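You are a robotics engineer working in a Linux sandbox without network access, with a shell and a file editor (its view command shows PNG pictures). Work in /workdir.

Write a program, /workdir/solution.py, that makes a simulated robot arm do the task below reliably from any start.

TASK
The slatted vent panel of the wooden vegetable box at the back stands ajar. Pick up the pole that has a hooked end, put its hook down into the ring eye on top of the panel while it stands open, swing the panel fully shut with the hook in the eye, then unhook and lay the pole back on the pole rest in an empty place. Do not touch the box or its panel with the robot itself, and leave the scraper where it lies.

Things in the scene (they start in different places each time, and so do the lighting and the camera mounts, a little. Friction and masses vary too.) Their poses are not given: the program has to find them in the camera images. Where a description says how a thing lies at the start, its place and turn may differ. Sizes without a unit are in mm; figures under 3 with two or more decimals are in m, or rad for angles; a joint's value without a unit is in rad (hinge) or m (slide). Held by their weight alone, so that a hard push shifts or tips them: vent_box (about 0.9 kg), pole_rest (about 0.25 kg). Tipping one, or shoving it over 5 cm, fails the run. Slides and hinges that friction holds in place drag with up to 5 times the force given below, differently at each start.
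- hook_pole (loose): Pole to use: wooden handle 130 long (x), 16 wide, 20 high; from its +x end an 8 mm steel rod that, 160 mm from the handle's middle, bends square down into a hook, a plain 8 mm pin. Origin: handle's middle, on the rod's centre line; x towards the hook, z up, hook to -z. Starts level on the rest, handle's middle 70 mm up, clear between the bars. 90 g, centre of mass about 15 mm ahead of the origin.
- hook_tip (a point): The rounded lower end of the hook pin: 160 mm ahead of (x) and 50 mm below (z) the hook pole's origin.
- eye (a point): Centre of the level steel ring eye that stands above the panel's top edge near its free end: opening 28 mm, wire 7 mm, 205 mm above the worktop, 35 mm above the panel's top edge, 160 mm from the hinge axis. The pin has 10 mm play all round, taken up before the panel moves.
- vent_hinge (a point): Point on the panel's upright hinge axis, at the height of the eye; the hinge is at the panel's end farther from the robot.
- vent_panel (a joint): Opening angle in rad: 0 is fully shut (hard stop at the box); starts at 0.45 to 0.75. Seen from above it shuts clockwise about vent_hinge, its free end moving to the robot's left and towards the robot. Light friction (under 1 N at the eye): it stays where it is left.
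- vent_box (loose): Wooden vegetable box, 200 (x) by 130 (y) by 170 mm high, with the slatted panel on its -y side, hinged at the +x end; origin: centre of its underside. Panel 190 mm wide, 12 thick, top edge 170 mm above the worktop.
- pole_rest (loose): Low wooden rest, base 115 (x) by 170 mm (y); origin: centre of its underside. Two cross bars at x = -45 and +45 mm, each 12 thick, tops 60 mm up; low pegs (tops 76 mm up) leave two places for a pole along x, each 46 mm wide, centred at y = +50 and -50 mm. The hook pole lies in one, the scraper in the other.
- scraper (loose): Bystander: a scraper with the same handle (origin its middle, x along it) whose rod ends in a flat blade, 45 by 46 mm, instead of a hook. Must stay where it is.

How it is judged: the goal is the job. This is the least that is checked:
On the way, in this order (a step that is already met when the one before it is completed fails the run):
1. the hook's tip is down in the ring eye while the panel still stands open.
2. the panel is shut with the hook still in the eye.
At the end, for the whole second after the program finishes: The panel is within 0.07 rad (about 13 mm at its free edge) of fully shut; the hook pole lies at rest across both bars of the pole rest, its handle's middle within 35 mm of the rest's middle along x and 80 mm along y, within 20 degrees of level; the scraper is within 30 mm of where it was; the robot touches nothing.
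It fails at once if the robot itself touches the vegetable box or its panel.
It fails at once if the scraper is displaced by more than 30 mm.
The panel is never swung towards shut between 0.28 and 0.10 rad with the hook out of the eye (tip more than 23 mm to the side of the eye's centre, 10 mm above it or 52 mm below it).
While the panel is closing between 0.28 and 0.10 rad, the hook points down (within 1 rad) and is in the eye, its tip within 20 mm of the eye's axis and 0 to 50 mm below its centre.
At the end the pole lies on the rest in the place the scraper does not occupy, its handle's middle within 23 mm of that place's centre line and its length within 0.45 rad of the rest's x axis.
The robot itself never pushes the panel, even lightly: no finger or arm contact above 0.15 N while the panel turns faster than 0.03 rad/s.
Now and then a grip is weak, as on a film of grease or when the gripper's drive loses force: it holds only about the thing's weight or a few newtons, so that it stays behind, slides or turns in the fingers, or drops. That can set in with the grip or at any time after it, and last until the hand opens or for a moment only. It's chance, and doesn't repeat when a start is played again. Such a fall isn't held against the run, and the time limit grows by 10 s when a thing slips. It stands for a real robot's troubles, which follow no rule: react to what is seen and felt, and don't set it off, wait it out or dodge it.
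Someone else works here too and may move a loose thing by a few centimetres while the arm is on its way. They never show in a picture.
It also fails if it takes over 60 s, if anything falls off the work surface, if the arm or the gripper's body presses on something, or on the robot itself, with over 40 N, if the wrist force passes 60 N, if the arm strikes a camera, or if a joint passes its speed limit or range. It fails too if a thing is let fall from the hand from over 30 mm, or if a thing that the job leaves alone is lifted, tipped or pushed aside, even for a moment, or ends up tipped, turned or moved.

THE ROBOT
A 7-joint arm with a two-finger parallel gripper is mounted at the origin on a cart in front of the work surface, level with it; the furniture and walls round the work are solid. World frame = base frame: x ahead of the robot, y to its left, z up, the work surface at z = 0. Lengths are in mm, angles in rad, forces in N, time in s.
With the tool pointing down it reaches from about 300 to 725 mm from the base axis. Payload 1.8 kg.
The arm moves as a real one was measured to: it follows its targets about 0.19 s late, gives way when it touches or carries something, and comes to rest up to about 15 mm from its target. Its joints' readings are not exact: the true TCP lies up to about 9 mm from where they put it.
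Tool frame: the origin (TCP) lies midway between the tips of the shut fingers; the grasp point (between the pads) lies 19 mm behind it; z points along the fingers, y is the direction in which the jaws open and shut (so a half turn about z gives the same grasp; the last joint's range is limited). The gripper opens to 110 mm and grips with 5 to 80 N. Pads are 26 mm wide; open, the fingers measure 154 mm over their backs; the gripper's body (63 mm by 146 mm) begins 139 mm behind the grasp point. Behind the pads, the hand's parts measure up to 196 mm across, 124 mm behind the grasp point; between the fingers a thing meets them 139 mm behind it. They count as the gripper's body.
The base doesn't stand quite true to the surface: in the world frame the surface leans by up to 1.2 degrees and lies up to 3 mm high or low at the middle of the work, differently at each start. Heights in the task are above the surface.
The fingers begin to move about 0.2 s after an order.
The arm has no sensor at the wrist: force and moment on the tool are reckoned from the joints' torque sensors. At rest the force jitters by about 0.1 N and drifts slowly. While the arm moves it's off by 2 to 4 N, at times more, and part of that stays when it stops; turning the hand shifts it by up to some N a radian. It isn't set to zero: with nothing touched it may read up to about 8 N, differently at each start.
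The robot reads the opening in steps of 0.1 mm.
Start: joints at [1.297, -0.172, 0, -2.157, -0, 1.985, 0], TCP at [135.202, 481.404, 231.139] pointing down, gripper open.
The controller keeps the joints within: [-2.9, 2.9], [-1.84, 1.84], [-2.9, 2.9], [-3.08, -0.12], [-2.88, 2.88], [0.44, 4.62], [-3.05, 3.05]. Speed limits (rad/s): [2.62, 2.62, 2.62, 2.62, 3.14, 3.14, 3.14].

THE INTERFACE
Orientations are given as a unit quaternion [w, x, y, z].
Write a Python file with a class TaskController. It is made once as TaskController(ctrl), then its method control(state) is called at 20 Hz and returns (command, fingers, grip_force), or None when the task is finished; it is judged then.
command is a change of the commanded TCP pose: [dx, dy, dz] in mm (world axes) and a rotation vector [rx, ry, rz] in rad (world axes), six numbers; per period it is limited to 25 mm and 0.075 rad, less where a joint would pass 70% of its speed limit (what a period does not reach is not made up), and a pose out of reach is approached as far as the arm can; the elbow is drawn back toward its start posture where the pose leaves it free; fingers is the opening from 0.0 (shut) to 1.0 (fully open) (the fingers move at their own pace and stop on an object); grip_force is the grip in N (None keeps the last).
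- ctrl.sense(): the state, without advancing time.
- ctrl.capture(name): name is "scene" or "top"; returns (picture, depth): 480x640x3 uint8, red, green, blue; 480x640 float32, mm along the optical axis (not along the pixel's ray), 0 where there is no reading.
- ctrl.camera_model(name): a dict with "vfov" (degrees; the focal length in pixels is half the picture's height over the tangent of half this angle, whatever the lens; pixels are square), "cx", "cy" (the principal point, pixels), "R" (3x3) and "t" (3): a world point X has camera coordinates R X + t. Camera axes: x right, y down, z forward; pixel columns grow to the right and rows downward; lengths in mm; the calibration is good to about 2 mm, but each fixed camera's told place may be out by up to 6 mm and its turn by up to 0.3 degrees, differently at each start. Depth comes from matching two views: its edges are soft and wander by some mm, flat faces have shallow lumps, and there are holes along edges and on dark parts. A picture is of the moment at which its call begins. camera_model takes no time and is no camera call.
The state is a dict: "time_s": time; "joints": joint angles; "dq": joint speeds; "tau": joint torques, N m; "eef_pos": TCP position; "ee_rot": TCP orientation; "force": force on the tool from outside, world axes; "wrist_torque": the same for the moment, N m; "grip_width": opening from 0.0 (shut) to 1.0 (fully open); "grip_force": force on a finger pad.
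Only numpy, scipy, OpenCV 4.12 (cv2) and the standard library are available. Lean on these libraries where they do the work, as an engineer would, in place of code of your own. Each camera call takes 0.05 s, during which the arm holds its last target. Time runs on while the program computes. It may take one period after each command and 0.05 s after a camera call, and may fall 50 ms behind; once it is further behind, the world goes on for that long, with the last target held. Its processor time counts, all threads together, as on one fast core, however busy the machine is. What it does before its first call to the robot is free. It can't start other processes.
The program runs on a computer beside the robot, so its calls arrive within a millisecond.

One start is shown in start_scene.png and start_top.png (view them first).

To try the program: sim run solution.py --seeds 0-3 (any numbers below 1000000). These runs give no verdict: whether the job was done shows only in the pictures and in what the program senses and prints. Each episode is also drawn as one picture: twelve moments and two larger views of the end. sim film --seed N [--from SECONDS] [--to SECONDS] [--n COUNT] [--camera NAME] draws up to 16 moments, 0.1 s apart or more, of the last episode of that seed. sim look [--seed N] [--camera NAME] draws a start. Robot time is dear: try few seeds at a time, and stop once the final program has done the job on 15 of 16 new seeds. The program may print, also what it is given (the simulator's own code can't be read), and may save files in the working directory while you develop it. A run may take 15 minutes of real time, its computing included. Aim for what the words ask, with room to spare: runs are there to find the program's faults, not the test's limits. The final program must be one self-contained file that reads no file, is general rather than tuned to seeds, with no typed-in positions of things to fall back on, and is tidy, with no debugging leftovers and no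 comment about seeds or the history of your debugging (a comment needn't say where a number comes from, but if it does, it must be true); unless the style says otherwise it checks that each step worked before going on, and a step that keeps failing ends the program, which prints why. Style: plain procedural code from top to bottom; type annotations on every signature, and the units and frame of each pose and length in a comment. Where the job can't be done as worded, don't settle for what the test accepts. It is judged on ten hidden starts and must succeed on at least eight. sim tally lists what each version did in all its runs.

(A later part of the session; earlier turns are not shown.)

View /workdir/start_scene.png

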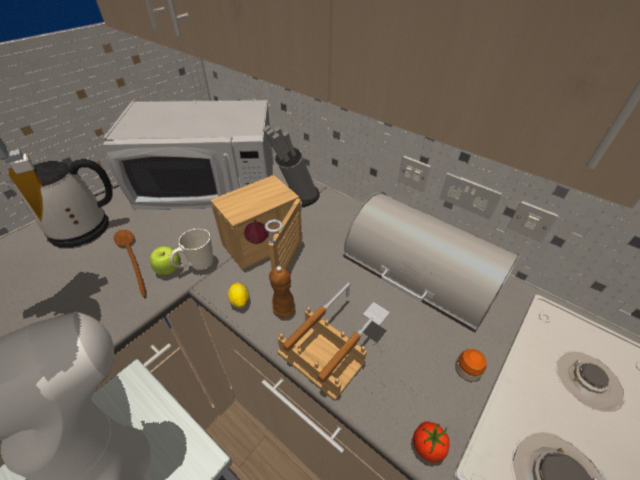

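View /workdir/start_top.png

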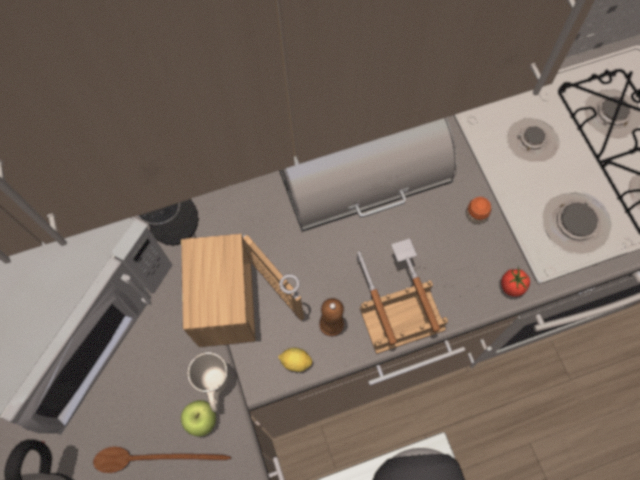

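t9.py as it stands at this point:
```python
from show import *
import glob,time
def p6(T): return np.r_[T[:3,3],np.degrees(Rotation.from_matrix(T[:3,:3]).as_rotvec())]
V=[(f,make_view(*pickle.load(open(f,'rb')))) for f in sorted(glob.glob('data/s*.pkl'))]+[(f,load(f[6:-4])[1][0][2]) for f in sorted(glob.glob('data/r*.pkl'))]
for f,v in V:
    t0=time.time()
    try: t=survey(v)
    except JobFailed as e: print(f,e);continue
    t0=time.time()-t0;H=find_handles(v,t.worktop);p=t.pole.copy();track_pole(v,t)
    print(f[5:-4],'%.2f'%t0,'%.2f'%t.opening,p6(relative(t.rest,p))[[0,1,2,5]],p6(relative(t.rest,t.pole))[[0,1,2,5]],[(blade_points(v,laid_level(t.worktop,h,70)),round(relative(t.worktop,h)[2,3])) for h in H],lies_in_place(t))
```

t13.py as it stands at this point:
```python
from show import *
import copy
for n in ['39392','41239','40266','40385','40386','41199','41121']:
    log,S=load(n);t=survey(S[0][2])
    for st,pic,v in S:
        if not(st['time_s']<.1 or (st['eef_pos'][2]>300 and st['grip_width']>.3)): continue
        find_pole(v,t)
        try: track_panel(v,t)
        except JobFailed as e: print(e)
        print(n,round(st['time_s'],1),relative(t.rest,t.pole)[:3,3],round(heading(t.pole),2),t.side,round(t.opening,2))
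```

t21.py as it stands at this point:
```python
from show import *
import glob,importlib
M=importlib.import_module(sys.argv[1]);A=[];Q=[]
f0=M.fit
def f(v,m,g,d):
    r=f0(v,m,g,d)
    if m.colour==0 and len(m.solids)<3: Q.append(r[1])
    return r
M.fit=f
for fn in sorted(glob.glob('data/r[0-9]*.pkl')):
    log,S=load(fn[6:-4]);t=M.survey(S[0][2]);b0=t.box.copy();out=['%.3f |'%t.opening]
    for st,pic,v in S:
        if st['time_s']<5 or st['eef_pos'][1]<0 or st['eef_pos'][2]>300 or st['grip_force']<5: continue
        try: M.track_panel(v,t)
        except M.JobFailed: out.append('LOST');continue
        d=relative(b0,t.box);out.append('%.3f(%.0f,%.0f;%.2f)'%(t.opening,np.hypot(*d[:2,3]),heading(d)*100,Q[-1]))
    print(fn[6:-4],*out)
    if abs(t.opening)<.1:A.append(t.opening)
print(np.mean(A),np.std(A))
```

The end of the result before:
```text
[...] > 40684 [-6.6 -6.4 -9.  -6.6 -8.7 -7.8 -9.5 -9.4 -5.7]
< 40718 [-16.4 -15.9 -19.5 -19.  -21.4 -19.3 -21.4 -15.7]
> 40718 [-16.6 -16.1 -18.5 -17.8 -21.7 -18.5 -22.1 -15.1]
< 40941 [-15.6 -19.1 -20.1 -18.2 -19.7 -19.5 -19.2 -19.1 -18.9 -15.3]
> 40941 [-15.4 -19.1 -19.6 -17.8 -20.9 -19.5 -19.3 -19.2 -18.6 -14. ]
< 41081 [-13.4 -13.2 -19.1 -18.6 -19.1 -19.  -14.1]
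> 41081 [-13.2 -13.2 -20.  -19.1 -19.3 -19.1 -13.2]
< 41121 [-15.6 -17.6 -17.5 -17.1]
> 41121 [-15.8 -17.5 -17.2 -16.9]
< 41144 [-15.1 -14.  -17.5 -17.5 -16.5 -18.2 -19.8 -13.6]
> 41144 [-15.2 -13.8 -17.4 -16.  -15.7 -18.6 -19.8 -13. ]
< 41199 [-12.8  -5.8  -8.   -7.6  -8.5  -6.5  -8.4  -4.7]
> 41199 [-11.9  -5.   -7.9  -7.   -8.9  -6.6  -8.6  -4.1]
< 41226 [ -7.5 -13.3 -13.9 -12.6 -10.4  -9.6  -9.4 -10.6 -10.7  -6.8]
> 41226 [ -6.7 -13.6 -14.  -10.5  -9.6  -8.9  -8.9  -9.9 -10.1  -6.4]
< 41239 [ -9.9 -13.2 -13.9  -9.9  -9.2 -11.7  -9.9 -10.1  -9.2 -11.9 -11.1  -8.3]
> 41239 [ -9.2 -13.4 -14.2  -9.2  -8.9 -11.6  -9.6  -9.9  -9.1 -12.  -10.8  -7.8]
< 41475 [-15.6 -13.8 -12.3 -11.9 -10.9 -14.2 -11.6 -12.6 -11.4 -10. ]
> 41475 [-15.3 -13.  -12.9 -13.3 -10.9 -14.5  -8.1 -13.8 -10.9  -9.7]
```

```bash
cd /workdir && python t9.py | awk '{print $NF}' | sort | uniq -c; python t13.py; python t21.py solution | grep -c LOST; python t21.py solution | tail -1; awk 'length>112{print FILENAME": "FNR}' solution.py; sed -n 138,300p solution.py
```

```text
     55 True
39392 0.0 [  1.3 -49.1  68.2] -0.17 0 0.59
39392 25.4 [  2.4 155.3   6.8] -0.44 1 0.59
39392 25.9 [  2.1 155.3   7.1] -0.44 1 0.58
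39392 47.5 [-14.7 -42.2  68.2] -0.44 0 0.58
39392 48.2 [-14.5 -42.1  68.4] -0.45 0 0.59
41239 0.0 [ 6.  51.2 68.5] -0.09 0 0.7
40266 0.0 [-0.1 50.5 69.2] -0.05 0 0.46
40266 12.3 [-29.6 268.5   7.5] -0.33 1 0.45
40266 13.3 [-28.9 268.3   7.6] -0.32 1 0.46
40266 33.9 [-13.3  57.   69.2] -0.3 0 0.46
40266 34.7 [-13.   56.9  69.1] -0.3 0 0.45
40385 0.0 [ 3.1 51.4 68.9] -0.17 0 0.65
40385 13.1 [-70.2 310.2  19. ] -0.23 0 0.65
40385 13.5 [-70.3 309.9  19.6] -0.24 0 0.65
40386 0.0 [  1.9 -49.4  68. ] -0.09 0 0.46
41199 0.0 [  9.  -49.7  67.8] 0.13 0 0.58
41199 13.2 [  7.6 -44.   68.5] 0.23 0 0.58
41199 13.8 [  7.3 -44.1  68.2] 0.23 0 0.58
41121 0.0 [ -0.9 -49.4  67.8] -0.18 0 0.52
41121 19.3 [-59.9 286.9  65.3] -0.17 -1 0.24
41121 19.9 [-56.9 288.2  69.2] -0.03 0 0.25
0
-0.005135742100798923 0.007651394449297653


# ---------------------------------------------------------------------------- pictures

SAME_DEPTH = 40.0       # surfaces further than this before or behind an outline are other things, mm


class View(NamedTuple):
    """One picture, ready for fitting."""
    camera: Array       # pose of the camera
    focal: float        # pixels
    centre: Array       # principal point, pixels
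    colours: Array      # per pixel and colour: positive where the pixel has that colour
    nearest: Array      # least depth round each pixel, mm along the optical axis
    cloud: Array        # per pixel: world point, mm, NaN without a reading


def camera_pose(lens: dict[str, Any]) -> Array:
    """Pose of a camera, from its model."""
    return np.linalg.inv(np.vstack([np.c_[lens["R"], lens["t"]], (0, 0, 0, 1)]))


def make_view(picture: Array, depth: Array, lens: dict[str, Any]) -> View:
    """Work out a picture's point cloud and its colour layers.

    The layers are logarithms of channel ratios, which shadows hardly change, taken above the
    picture's black level and against the grey of the worktop.
    """
    camera = camera_pose(lens)
    focal = depth.shape[0] / 2 / np.tan(np.radians(lens["vfov"]) / 2)
    centre = np.array([lens["cx"], lens["cy"]])
    depth = np.where(depth > 0, depth, np.nan)
    rows, columns = np.indices(depth.shape, sparse=True)
    cloud = apply(camera, np.dstack([(columns - centre[0]) / focal * depth,
                                     (rows - centre[1]) / focal * depth, depth]))
    black = np.percentile(picture[::2, ::2, 2], 0.1)
    logs = np.log(np.maximum(picture - np.float32(black - 14), 8))
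    few, heights = logs[::4, ::4], cloud[::4, ::4, 2]
    logs -= np.median(few[np.abs(heights) < 20], axis=0)
    wooden = few[(np.abs(heights - 100) < 80) & (np.abs(few[..., 0] - few[..., 2] - 0.55) < 0.2)]
    wood_redness = np.percentile(wooden[:, 0] - wooden[:, 1], 70)
    red, green, blue = cv2.split(logs)
    finger = green - blue - 0.7 * (red - green) - 0.45
    colours = cv2.merge([np.minimum(red - blue - 0.25, 0.35),
                         1.5 * (red - green - wood_redness - 0.08) - np.maximum(finger + 0.05, 0),
                         np.maximum(finger, -0.2),
                         blue - 0.7 * red])
    nearest = cv2.erode(np.nan_to_num(depth, nan=np.inf), np.ones((5, 5)))
    return View(camera, focal, centre, colours, nearest, cloud)


def project(view: View, points: Array) -> Array:
    """Pixels at which world points (mm) appear."""
    local = (points - view.camera[:3, 3]) @ view.camera[:3, :3]
    return local[..., :2] / local[..., 2:] * view.focal + view.centre


def away_from_camera(view: View, point: Array, length: float) -> Array:
    """The world point `length` mm behind another, as the camera sees them."""
    sight = point - view.camera[:3, 3]
    return point + length * sight / np.linalg.norm(sight)


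def clearance(view: View, points: Array, pixels: Array) -> Array:
    """How far behind world points the nearest surface round their pixels (n x m x 2) lies, mm.

    It is 0 where there is no reading.
    """
    nearest = cv2.remap(view.nearest, pixels.astype(np.float32), None, cv2.INTER_NEAREST)
    return np.where(nearest < 1e5, nearest - (points - view.camera[:3, 3]) @ view.camera[:3, 2], 0)


def dots(line: Array, spacing: float) -> Array:
    """Points every `spacing` mm along a polyline, each with its direction: rows of six."""
    steps = np.diff(line, axis=0)
    lengths = np.linalg.norm(steps, axis=1)
    ends = np.cumsum(lengths)
    marks = np.arange(spacing / 2, ends[-1], spacing)
    piece = np.searchsorted(ends, marks)
    directions = steps[piece] / lengths[piece, None]
    return np.c_[line[piece + 1] - directions * (ends[piece] - marks)[:, None], directions]


def outline(view: View, model: Model, place: Array) -> tuple[Array, Array, Array]:
    """Points on a model's silhouette and wires (own frame, mm), their normals and their colours.

    The normals are unit vectors in the picture and point out of the silhouette.
    """
    corners = [project(view, apply(place, solid)).astype(np.float32)
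               for solid in (*model.solids, *model.screens)]
    hulls = [cv2.convexHull(pixels, returnPoints=False).ravel() for pixels in corners]
    rims = []
    for index, (solid, hull) in enumerate(zip(model.solids, hulls)):
        rim = dots(solid[np.r_[hull, hull[0]]], 4.0)
        rim = rim[rim[:, 2] > model.cut + 1]
        for other in set(range(len(hulls))) - {index}:
            polygon = corners[other][hulls[other]]
            rim = rim[[cv2.pointPolygonTest(polygon, pixel, False) < 0
                       for pixel in project(view, apply(place, rim[:, :3])).tolist()]]
        rims.append(rim)
    rows = np.vstack(rims + [dots(wire, 3.0) for wire in model.wires])
    points, directions = rows[:, :3], rows[:, 3:]
    along = project(view, apply(place, points + directions)) - project(view, apply(place, points))
    normals = along[:, ::-1] * (1, -1) / np.linalg.norm(along, axis=1, keepdims=True)
    return points, normals, np.where(np.arange(len(rows)) < sum(map(len, rims)), model.colour, STEEL)


def contrast(view: View, pixels: Array, normals: Array, colours: Array, behind: Array) -> Array:
    """How clearly each outline point shows at each of its trial pixels (points x trials x 2).

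    A solid shows as a step down from its own colour at its own depth, a wire as a narrow ridge.
    `behind` is the points' `clearance`.
    """
    def across(offset: float) -> Array:
        where = (pixels + offset * normals[:, None]).astype(np.float32)
        layers = cv2.remap(view.colours, where, None, cv2.INTER_LINEAR, borderMode=cv2.BORDER_REPLICATE)
        return layers[np.arange(len(colours)), :, colours]

    inner, outer = across(-1), across(1)
    step = np.where((across(-2) > 0) & (behind < SAME_DEPTH), inner - outer, 0)
    ridge = (inner + across(0) + outer) / 3
    left, right = ridge - across(-3), ridge - across(3)
    wire = 1.5 * (left + right) - np.abs(left - right)
    return np.where(colours[:, None] == STEEL, wire, step) * (behind > -SAME_DEPTH)


def best_match(view: View, model: Model, trials: Sequence[Array]) -> Array:
    """The trial pose at which the model's outline shows best. The trials must be turned alike."""
    stack = np.array(trials)
    rows = outline(view, model, stack[len(stack) // 2])
    points, normals, colours = (row[::len(row) // 100 + 1] for row in rows)
    placed = np.einsum("tij,pj->pti", stack[:, :3, :3], points) + stack[:, :3, 3]
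    pixels = project(view, placed)
    scores = np.clip(contrast(view, pixels, normals, colours, clearance(view, placed, pixels)), -0.1, 0.25)
    return stack[scores.sum(axis=0).argmax()]


def slide_to_match(view: View, model: Model, place: Array, reach: int) -> Array:
    """Slide a slender model by up to `reach` mm along its length, which only its ends pin down."""
    return best_match(view, model, [place @ pose((slide, 0, 0)) for slide in range(-reach, reach + 1)])


def edge_equations(view: View, model: Model, place: Array, reach: float) -> tuple[Array, Array, Array]:
    """Slopes, misses (pixels) and weights that draw the outline to edges within `reach` pixels.

    The unknowns are a shift and a turn in the model's frame, and a swelling of its silhouette.
    Hidden points are left out; those without an edge get no weight.
    """
    points, normals, colours = outline(view, model, place)
    pixels = project(view, apply(place, points))
    offsets = np.arange(-reach, reach + 0.1, 0.25)
    across = pixels[:, None] + offsets[:, None] * normals[:, None]
    behind = clearance(view, apply(place, points)[:, None], across)
    profiles = contrast(view, across, normals, colours, behind)
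    misses, strengths = offsets[profiles.argmax(axis=1)], profiles.max(axis=1)
    weights = np.minimum(strengths / 0.2, 1) * (strengths > 0.06) * (np.abs(misses) < reach)
    slopes = [((project(view, apply(place @ pose(nudge[:3], nudge[3:]), points)) - pixels) * normals)
              .sum(axis=1) / 1e-3 for nudge in 1e-3 * np.eye(6)]
    keep = behind[:, len(offsets) // 2] > -SAME_DEPTH
    return np.column_stack(slopes + [colours != STEEL])[keep], misses[keep], weights[keep]


def depth_equations(model: Model, place: Array, cloud: Array) -> tuple[Array, Array, Array]:
```

```bash
cd /workdir && sim run solution.py --seeds 200-204 | grep -v drawn; sim tally | tail -1
```

```text
seed 200: ran (30.48 s, 4.48 s of it while the program computed)
  peaks (forces smoothed over 0.04 s; joint_speed as a share of its limit): {'wrist_N': 2.8, 'joint_speed': 0.33}
  printed:
    14.4 s: hooked in, panel at 0.65 rad
    21.8 s: hook clear of the eye, panel at 0.01 rad, box shifted by 3 mm
    28.7 s: done: the pole lies on the rest, 1 mm from the middle of its place
seed 201: ran (31.2 s, 4.35 s of it while the program computed)
  peaks (forces smoothed over 0.04 s; joint_speed as a share of its limit): {'wrist_N': 4.11, 'joint_speed': 0.26}
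  printed:
    14.9 s: hooked in, panel at 0.68 rad
    22.1 s: hook clear of the eye, panel at 0.00 rad, box shifted by 1 mm
    29.4 s: done: the pole lies on the rest, 2 mm from the middle of its place
seed 202: ran (29.91 s, 4.16 s of it while the program computed)
  peaks (forces smoothed over 0.04 s; joint_speed as a share of its limit): {'wrist_N': 5.06, 'joint_speed': 0.26}
  printed:
    14.9 s: hooked in, panel at 0.55 rad
    21.4 s: hook clear of the eye, panel at -0.01 rad, box shifted by 1 mm
    28.1 s: done: the pole lies on the rest, 1 mm from the middle of its place
seed 203: ran (29.95 s, 4.25 s of it while the program computed)
  peaks (forces smoothed over 0.04 s; joint_speed as a share of its limit): {'wrist_N': 2.85, 'joint_speed': 0.27}
  printed:
    15.3 s: hooked in, panel at 0.46 rad
    21.6 s: hook clear of the eye, panel at 0.00 rad, box shifted by 1 mm
    28.1 s: done: the pole lies on the rest, 2 mm from the middle of its place
seed 204: ran (33.34 s, 4.59 s of it while the program computed)
  peaks (forces smoothed over 0.04 s; joint_speed as a share of its limit): {'wrist_N': 2.69, 'joint_speed': 0.27}
  printed:
    16.2 s: hooked in, panel at 0.71 rad
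    23.8 s: hook clear of the eye, panel at -0.00 rad, box shifted by 1 mm
    31.5 s: done: the pole lies on the rest, 5 mm from the middle of its place
5 run
version 16, solution.py as it stands: 5 runs, on seeds 200-204; peak wrist force 5 N, highest fall 0 mm, largest shift of a thing to be left alone 0 mm
```

```bash
cd /workdir && sim run solution.py --seeds 205-210 | grep -v drawn; sim tally | tail -1
```

```text
seed 205: ran (33.53 s, 4.83 s of it while the program computed)
  peaks (forces smoothed over 0.04 s; joint_speed as a share of its limit): {'wrist_N': 2.9, 'joint_speed': 0.28}
  printed:
    16.3 s: hooked in, panel at 0.73 rad
    23.4 s: hook clear of the eye, panel at -0.01 rad, box shifted by 3 mm
    31.7 s: done: the pole lies on the rest, 1 mm from the middle of its place
seed 206: ran (27.42 s, 4.17 s of it while the program computed)
  peaks (forces smoothed over 0.04 s; joint_speed as a share of its limit): {'wrist_N': 2.46, 'joint_speed': 0.3}
  printed:
    13.6 s: hooked in, panel at 0.50 rad
    19.0 s: hook clear of the eye, panel at -0.01 rad, box shifted by 0 mm
    25.6 s: done: the pole lies on the rest, 1 mm from the middle of its place
seed 207: ran (40.65 s, 5.75 s of it while the program computed)
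  peaks (forces smoothed over 0.04 s; joint_speed as a share of its limit): {'wrist_N': 2.81, 'joint_speed': 0.26}
  printed:
    9.1 s: weak grip: 4 N, slipped 7 mm, turned 0.03 rad
    12.7 s: weak grip: 75 N, slipped 4 mm, turned 0.09 rad
    24.4 s: hooked in, panel at 0.69 rad
    32.0 s: hook clear of the eye, panel at -0.01 rad, box shifted by 1 mm
    38.9 s: done: the pole lies on the rest, 6 mm from the middle of its place
seed 208: ran (36.08 s, 4.72 s of it while the program computed)
  peaks (forces smoothed over 0.04 s; joint_speed as a share of its limit): {'wrist_N': 4.65, 'joint_speed': 0.25}
  printed:
    15.5 s: hooked in, panel at 0.65 rad
    16.8 s: the box comes along; bearing down on the eye
    27.1 s: hook clear of the eye, panel at -0.01 rad, box shifted by 7 mm
    34.3 s: done: the pole lies on the rest, 2 mm from the middle of its place
seed 209: ran (29.72 s, 4.22 s of it while the program computed)
  peaks (forces smoothed over 0.04 s; joint_speed as a share of its limit): {'wrist_N': 2.61, 'joint_speed': 0.27}
  printed:
    15.3 s: hooked in, panel at 0.54 rad
    21.3 s: hook clear of the eye, panel at -0.01 rad, box shifted by 1 mm
    28.0 s: done: the pole lies on the rest, 3 mm from the middle of its place
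seed 210: ran (32.67 s, 4.92 s of it while the program computed)
  peaks (forces smoothed over 0.04 s; joint_speed as a share of its limit): {'wrist_N': 6.22, 'joint_speed': 0.26}
  printed:
    15.9 s: hooked in, panel at 0.70 rad
    23.7 s: hook clear of the eye, panel at 0.01 rad, box shifted by 2 mm
    30.9 s: done: the pole lies on the rest, 5 mm from the middle of its place
6 run
version 16, solution.py as it stands: 11 runs, on seeds 200-210; peak wrist force 6 N, highest fall 0 mm, largest shift of a thing to be left alone 0 mm
```

```bash
cd /workdir && sim run solution.py --seeds 211-215 | grep -v drawn; sim tally | tail -1; ls pics | grep -E "film_.*_2[01][0-9]"
```

```text
seed 211: ran (33.17 s, 5.27 s of it while the program computed)
  peaks (forces smoothed over 0.04 s; joint_speed as a share of its limit): {'wrist_N': 2.52, 'joint_speed': 0.27}
  printed:
    8.7 s: weak grip: 3 N, slipped 9 mm, turned 0.03 rad
    18.3 s: hooked in, panel at 0.57 rad
    24.6 s: hook clear of the eye, panel at -0.00 rad, box shifted by 0 mm
    31.4 s: done: the pole lies on the rest, 2 mm from the middle of its place
seed 212: ran (34.93 s, 4.38 s of it while the program computed)
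  peaks (forces smoothed over 0.04 s; joint_speed as a share of its limit): {'wrist_N': 5.12, 'joint_speed': 0.28}
  printed:
    15.0 s: hooked in, panel at 0.54 rad
    17.6 s: the box comes along; bearing down on the eye
    26.1 s: hook clear of the eye, panel at -0.01 rad, box shifted by 8 mm
    33.1 s: done: the pole lies on the rest, 2 mm from the middle of its place
seed 213: ran (30.62 s, 4.42 s of it while the program computed)
  peaks (forces smoothed over 0.04 s; joint_speed as a share of its limit): {'wrist_N': 2.91, 'joint_speed': 0.27}
  printed:
    15.2 s: hooked in, panel at 0.57 rad
    20.8 s: hook clear of the eye, panel at -0.00 rad, box shifted by 2 mm
    28.8 s: done: the pole lies on the rest, 1 mm from the middle of its place
seed 214: ran (31.88 s, 4.78 s of it while the program computed)
  peaks (forces smoothed over 0.04 s; joint_speed as a share of its limit): {'wrist_N': 5.42, 'joint_speed': 0.24}
  printed:
    15.9 s: hooked in, panel at 0.60 rad
    23.0 s: hook clear of the eye, panel at -0.01 rad, box shifted by 1 mm
    30.1 s: done: the pole lies on the rest, 1 mm from the middle of its place
seed 215: ran (37.2 s, 5.0 s of it while the program computed)
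  peaks (forces smoothed over 0.04 s; joint_speed as a share of its limit): {'wrist_N': 6.18, 'joint_speed': 0.25}
  printed:
    16.1 s: hooked in, panel at 0.67 rad
    18.7 s: the box comes along; bearing down on the eye
    28.1 s: hook clear of the eye, panel at -0.01 rad, box shifted by 12 mm
    35.4 s: done: the pole lies on the rest, 6 mm from the middle of its place
5 run
version 16, solution.py as it stands: 16 runs, on seeds 200-215; peak wrist force 6 N, highest fall 0 mm, largest shift of a thing to be left alone 0 mm
film_101_211.png
film_101_212.png
film_101_213.png
film_101_214.png
film_101_215.png
film_90_200.png
film_90_201.png
film_90_202.png
film_90_203.png
film_90_204.png
film_96_205.png
film_96_206.png
film_96_207.png
film_96_208.png
film_96_209.png
film_96_210.png
```

```bash
cd /workdir && python - <<'E'
import cv2,glob,numpy as np
F=sorted(glob.glob('pics/film_*_2[01][0-9].png'),key=lambda f:f[-7:]);T=[]
for f in F:
    im=cv2.imread(f);a=cv2.resize(im[835:1075,730:1030],None,fx=1.1,fy=1.1,interpolation=2);b=cv2.resize(im[835:1075,130:280],None,fx=1.1,fy=1.1,interpolation=2)
    t=np.hstack([b,a]);cv2.putText(t,f[-7:-4],(3,18),0,.6,(0,255,255),2);T.append(t)
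cv2.imwrite('a.png',np.vstack([np.hstack(T[i:i+4]) for i in range(0,16,4)]));print(len(T))
E
```

```text
16
```

View /workdir/a.png

View /workdir/pics/film_96_207.png

```bash
cd /workdir && grep -nE "print|open\(|seed|pickle|^import|^from" solution.py; wc -l solution.py; sim tally
```

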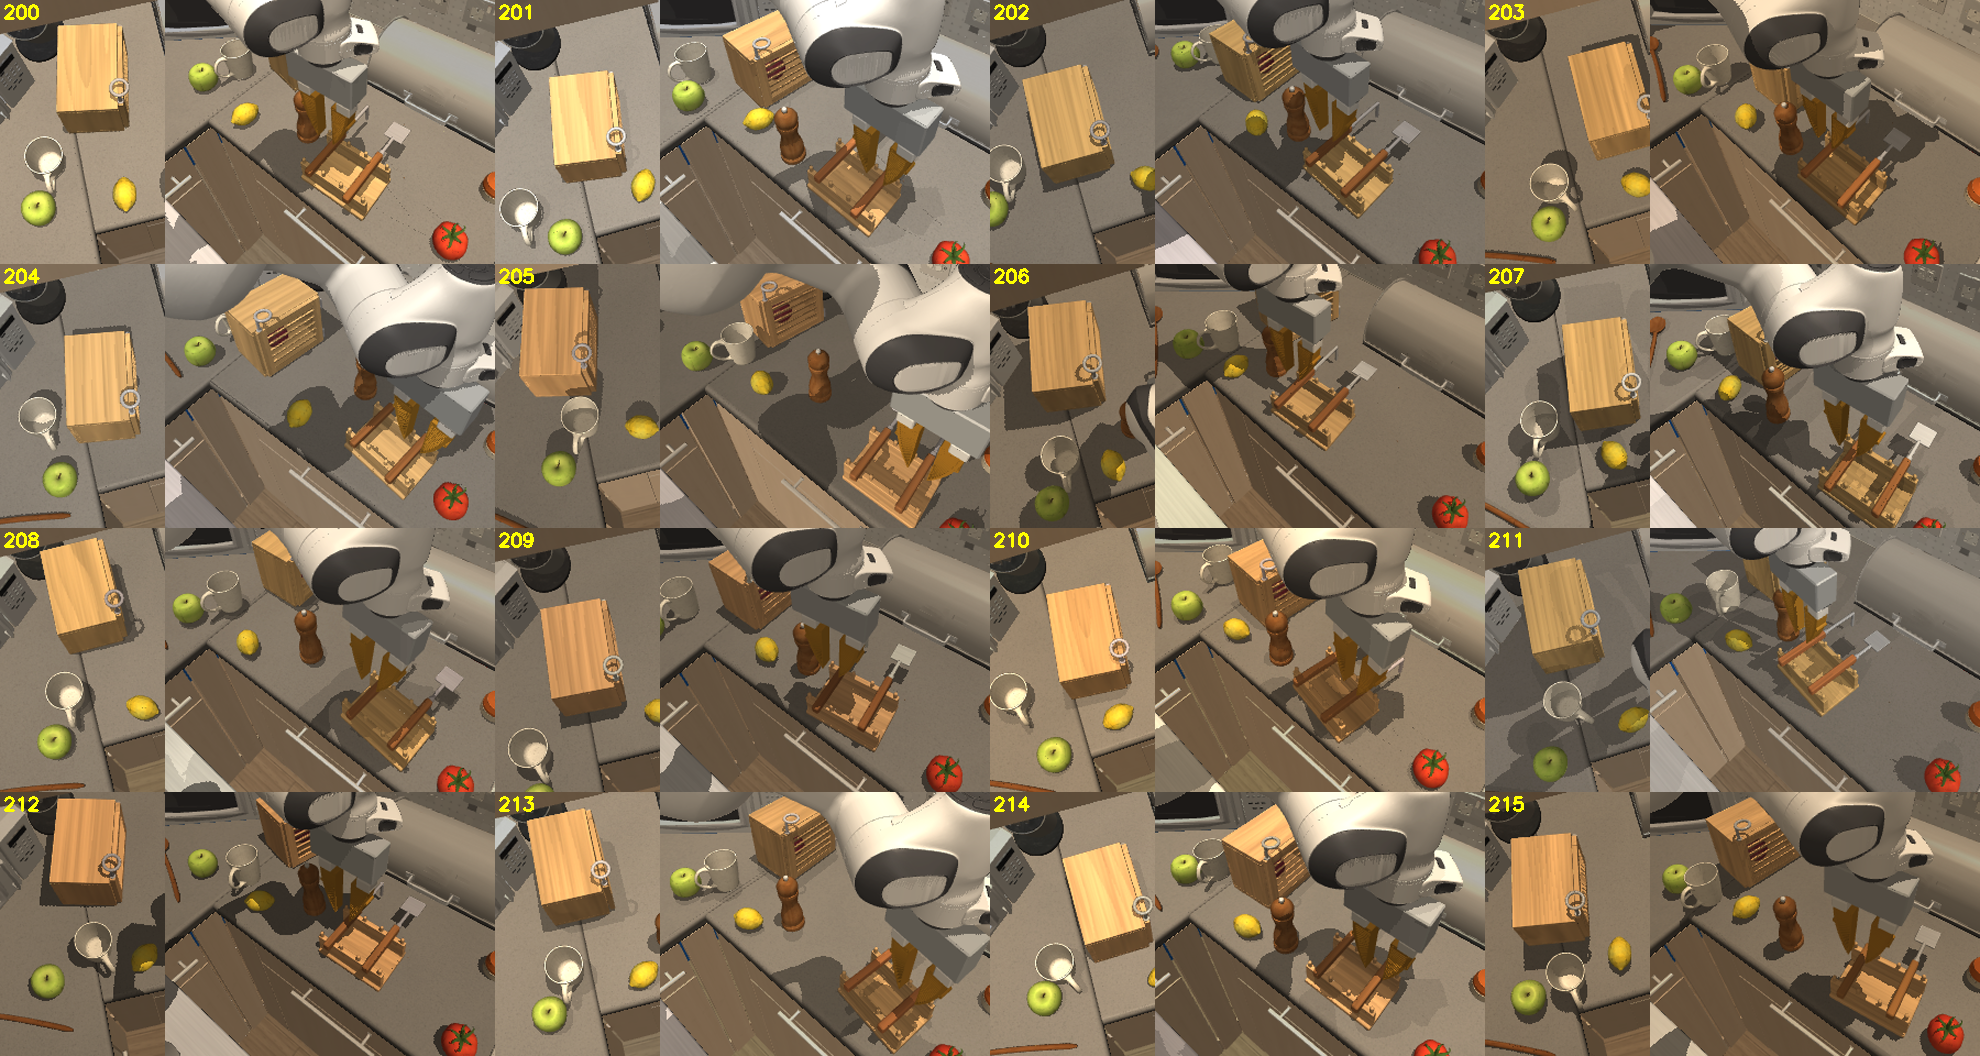

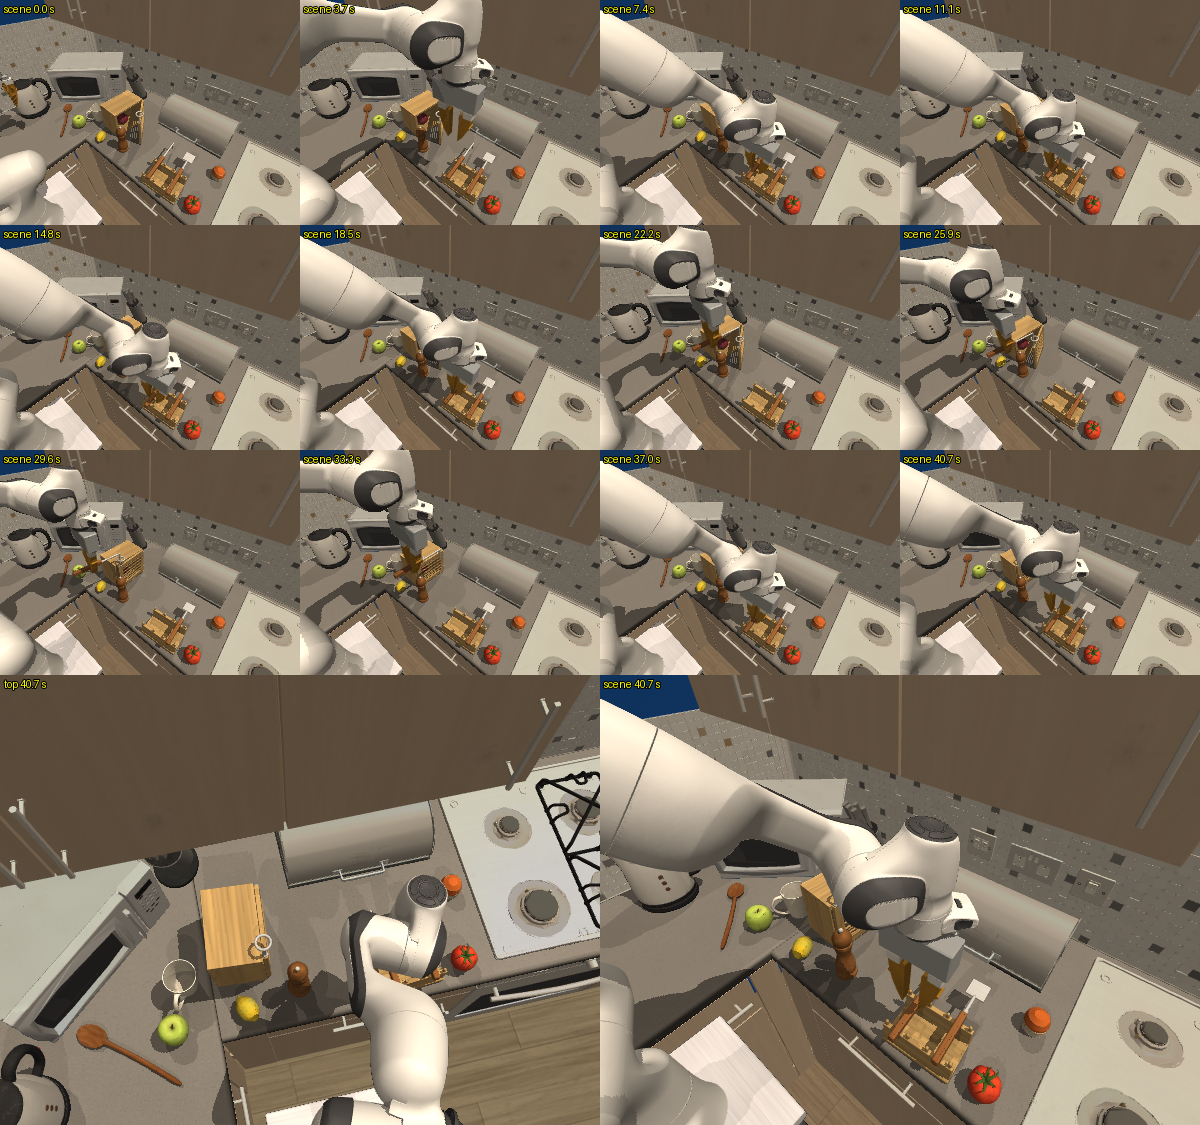

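```text
8:from dataclasses import dataclass, field
9:from itertools import product
10:from typing import Any, Generator, NamedTuple, Sequence
12:import cv2
13:import numpy as np
14:from scipy import ndimage
15:from scipy.spatial import ConvexHull
16:from scipy.spatial.transform import Rotation
418:    for seed in points[::20]:
419:        near = points[np.linalg.norm(points - seed, axis=1) < 50]
420:        known = any((np.abs(apply(np.linalg.inv(handle), seed)) < (80, 20, 30)).all() for handle in handles)
552:    print(f"{robot.state['time_s']:.1f} s: {message}")
970 solution.py
versions 1-4: 18 runs
version 5, probe.py: 30 runs, on seeds 13-42; peak wrist force 0 N, highest fall 0 mm, largest shift of a thing to be left alone 0 mm
version 6, dev.py: 8 runs, on seeds 13-20; peak wrist force 4 N, highest fall 0 mm, largest shift of a thing to be left alone 0 mm
version 7, dev.py: 4 runs, on seeds 14-15,19,39; peak wrist force 18 N, highest fall 210 mm, largest shift of a thing to be left alone 4 mm
version 8, dev.py: 3 runs, on seeds 16,22,42; peak wrist force 7 N, highest fall 66 mm, largest shift of a thing to be left alone 35 mm
version 9, dev.py: 3 runs, on seeds 13,17,20; peak wrist force 4 N, highest fall 0 mm, largest shift of a thing to be left alone 0 mm
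version 10, dev.py: 2 runs, on seeds 14,42; peak wrist force 10 N, highest fall 162 mm, largest shift of a thing to be left alone 239 mm
version 11, dev.py: 1 runs, on seeds 42; peak wrist force 6 N, highest fall 0 mm, largest shift of a thing to be left alone 17 mm
version 12, dev.py: 2 runs, on seeds 13,42; peak wrist force 6 N, highest fall 0 mm, largest shift of a thing to be left alone 0 mm
version 13, dev.py: 1 runs, on seeds 42; peak wrist force 6 N, highest fall 0 mm, largest shift of a thing to be left alone 0 mm
version 14, solution.py: 10 runs, on seeds 100-109; peak wrist force 8 N, highest fall 0 mm, largest shift of a thing to be left alone 0 mm
version 15, dev.py: 3 runs, on seeds 105-106,109; peak wrist force 8 N, highest fall 0 mm, largest shift of a thing to be left alone 0 mm
version 16, solution.py as it stands: 16 runs, on seeds 200-215; peak wrist force 6 N, highest fall 0 mm, largest shift of a thing to be left alone 0 mm
```

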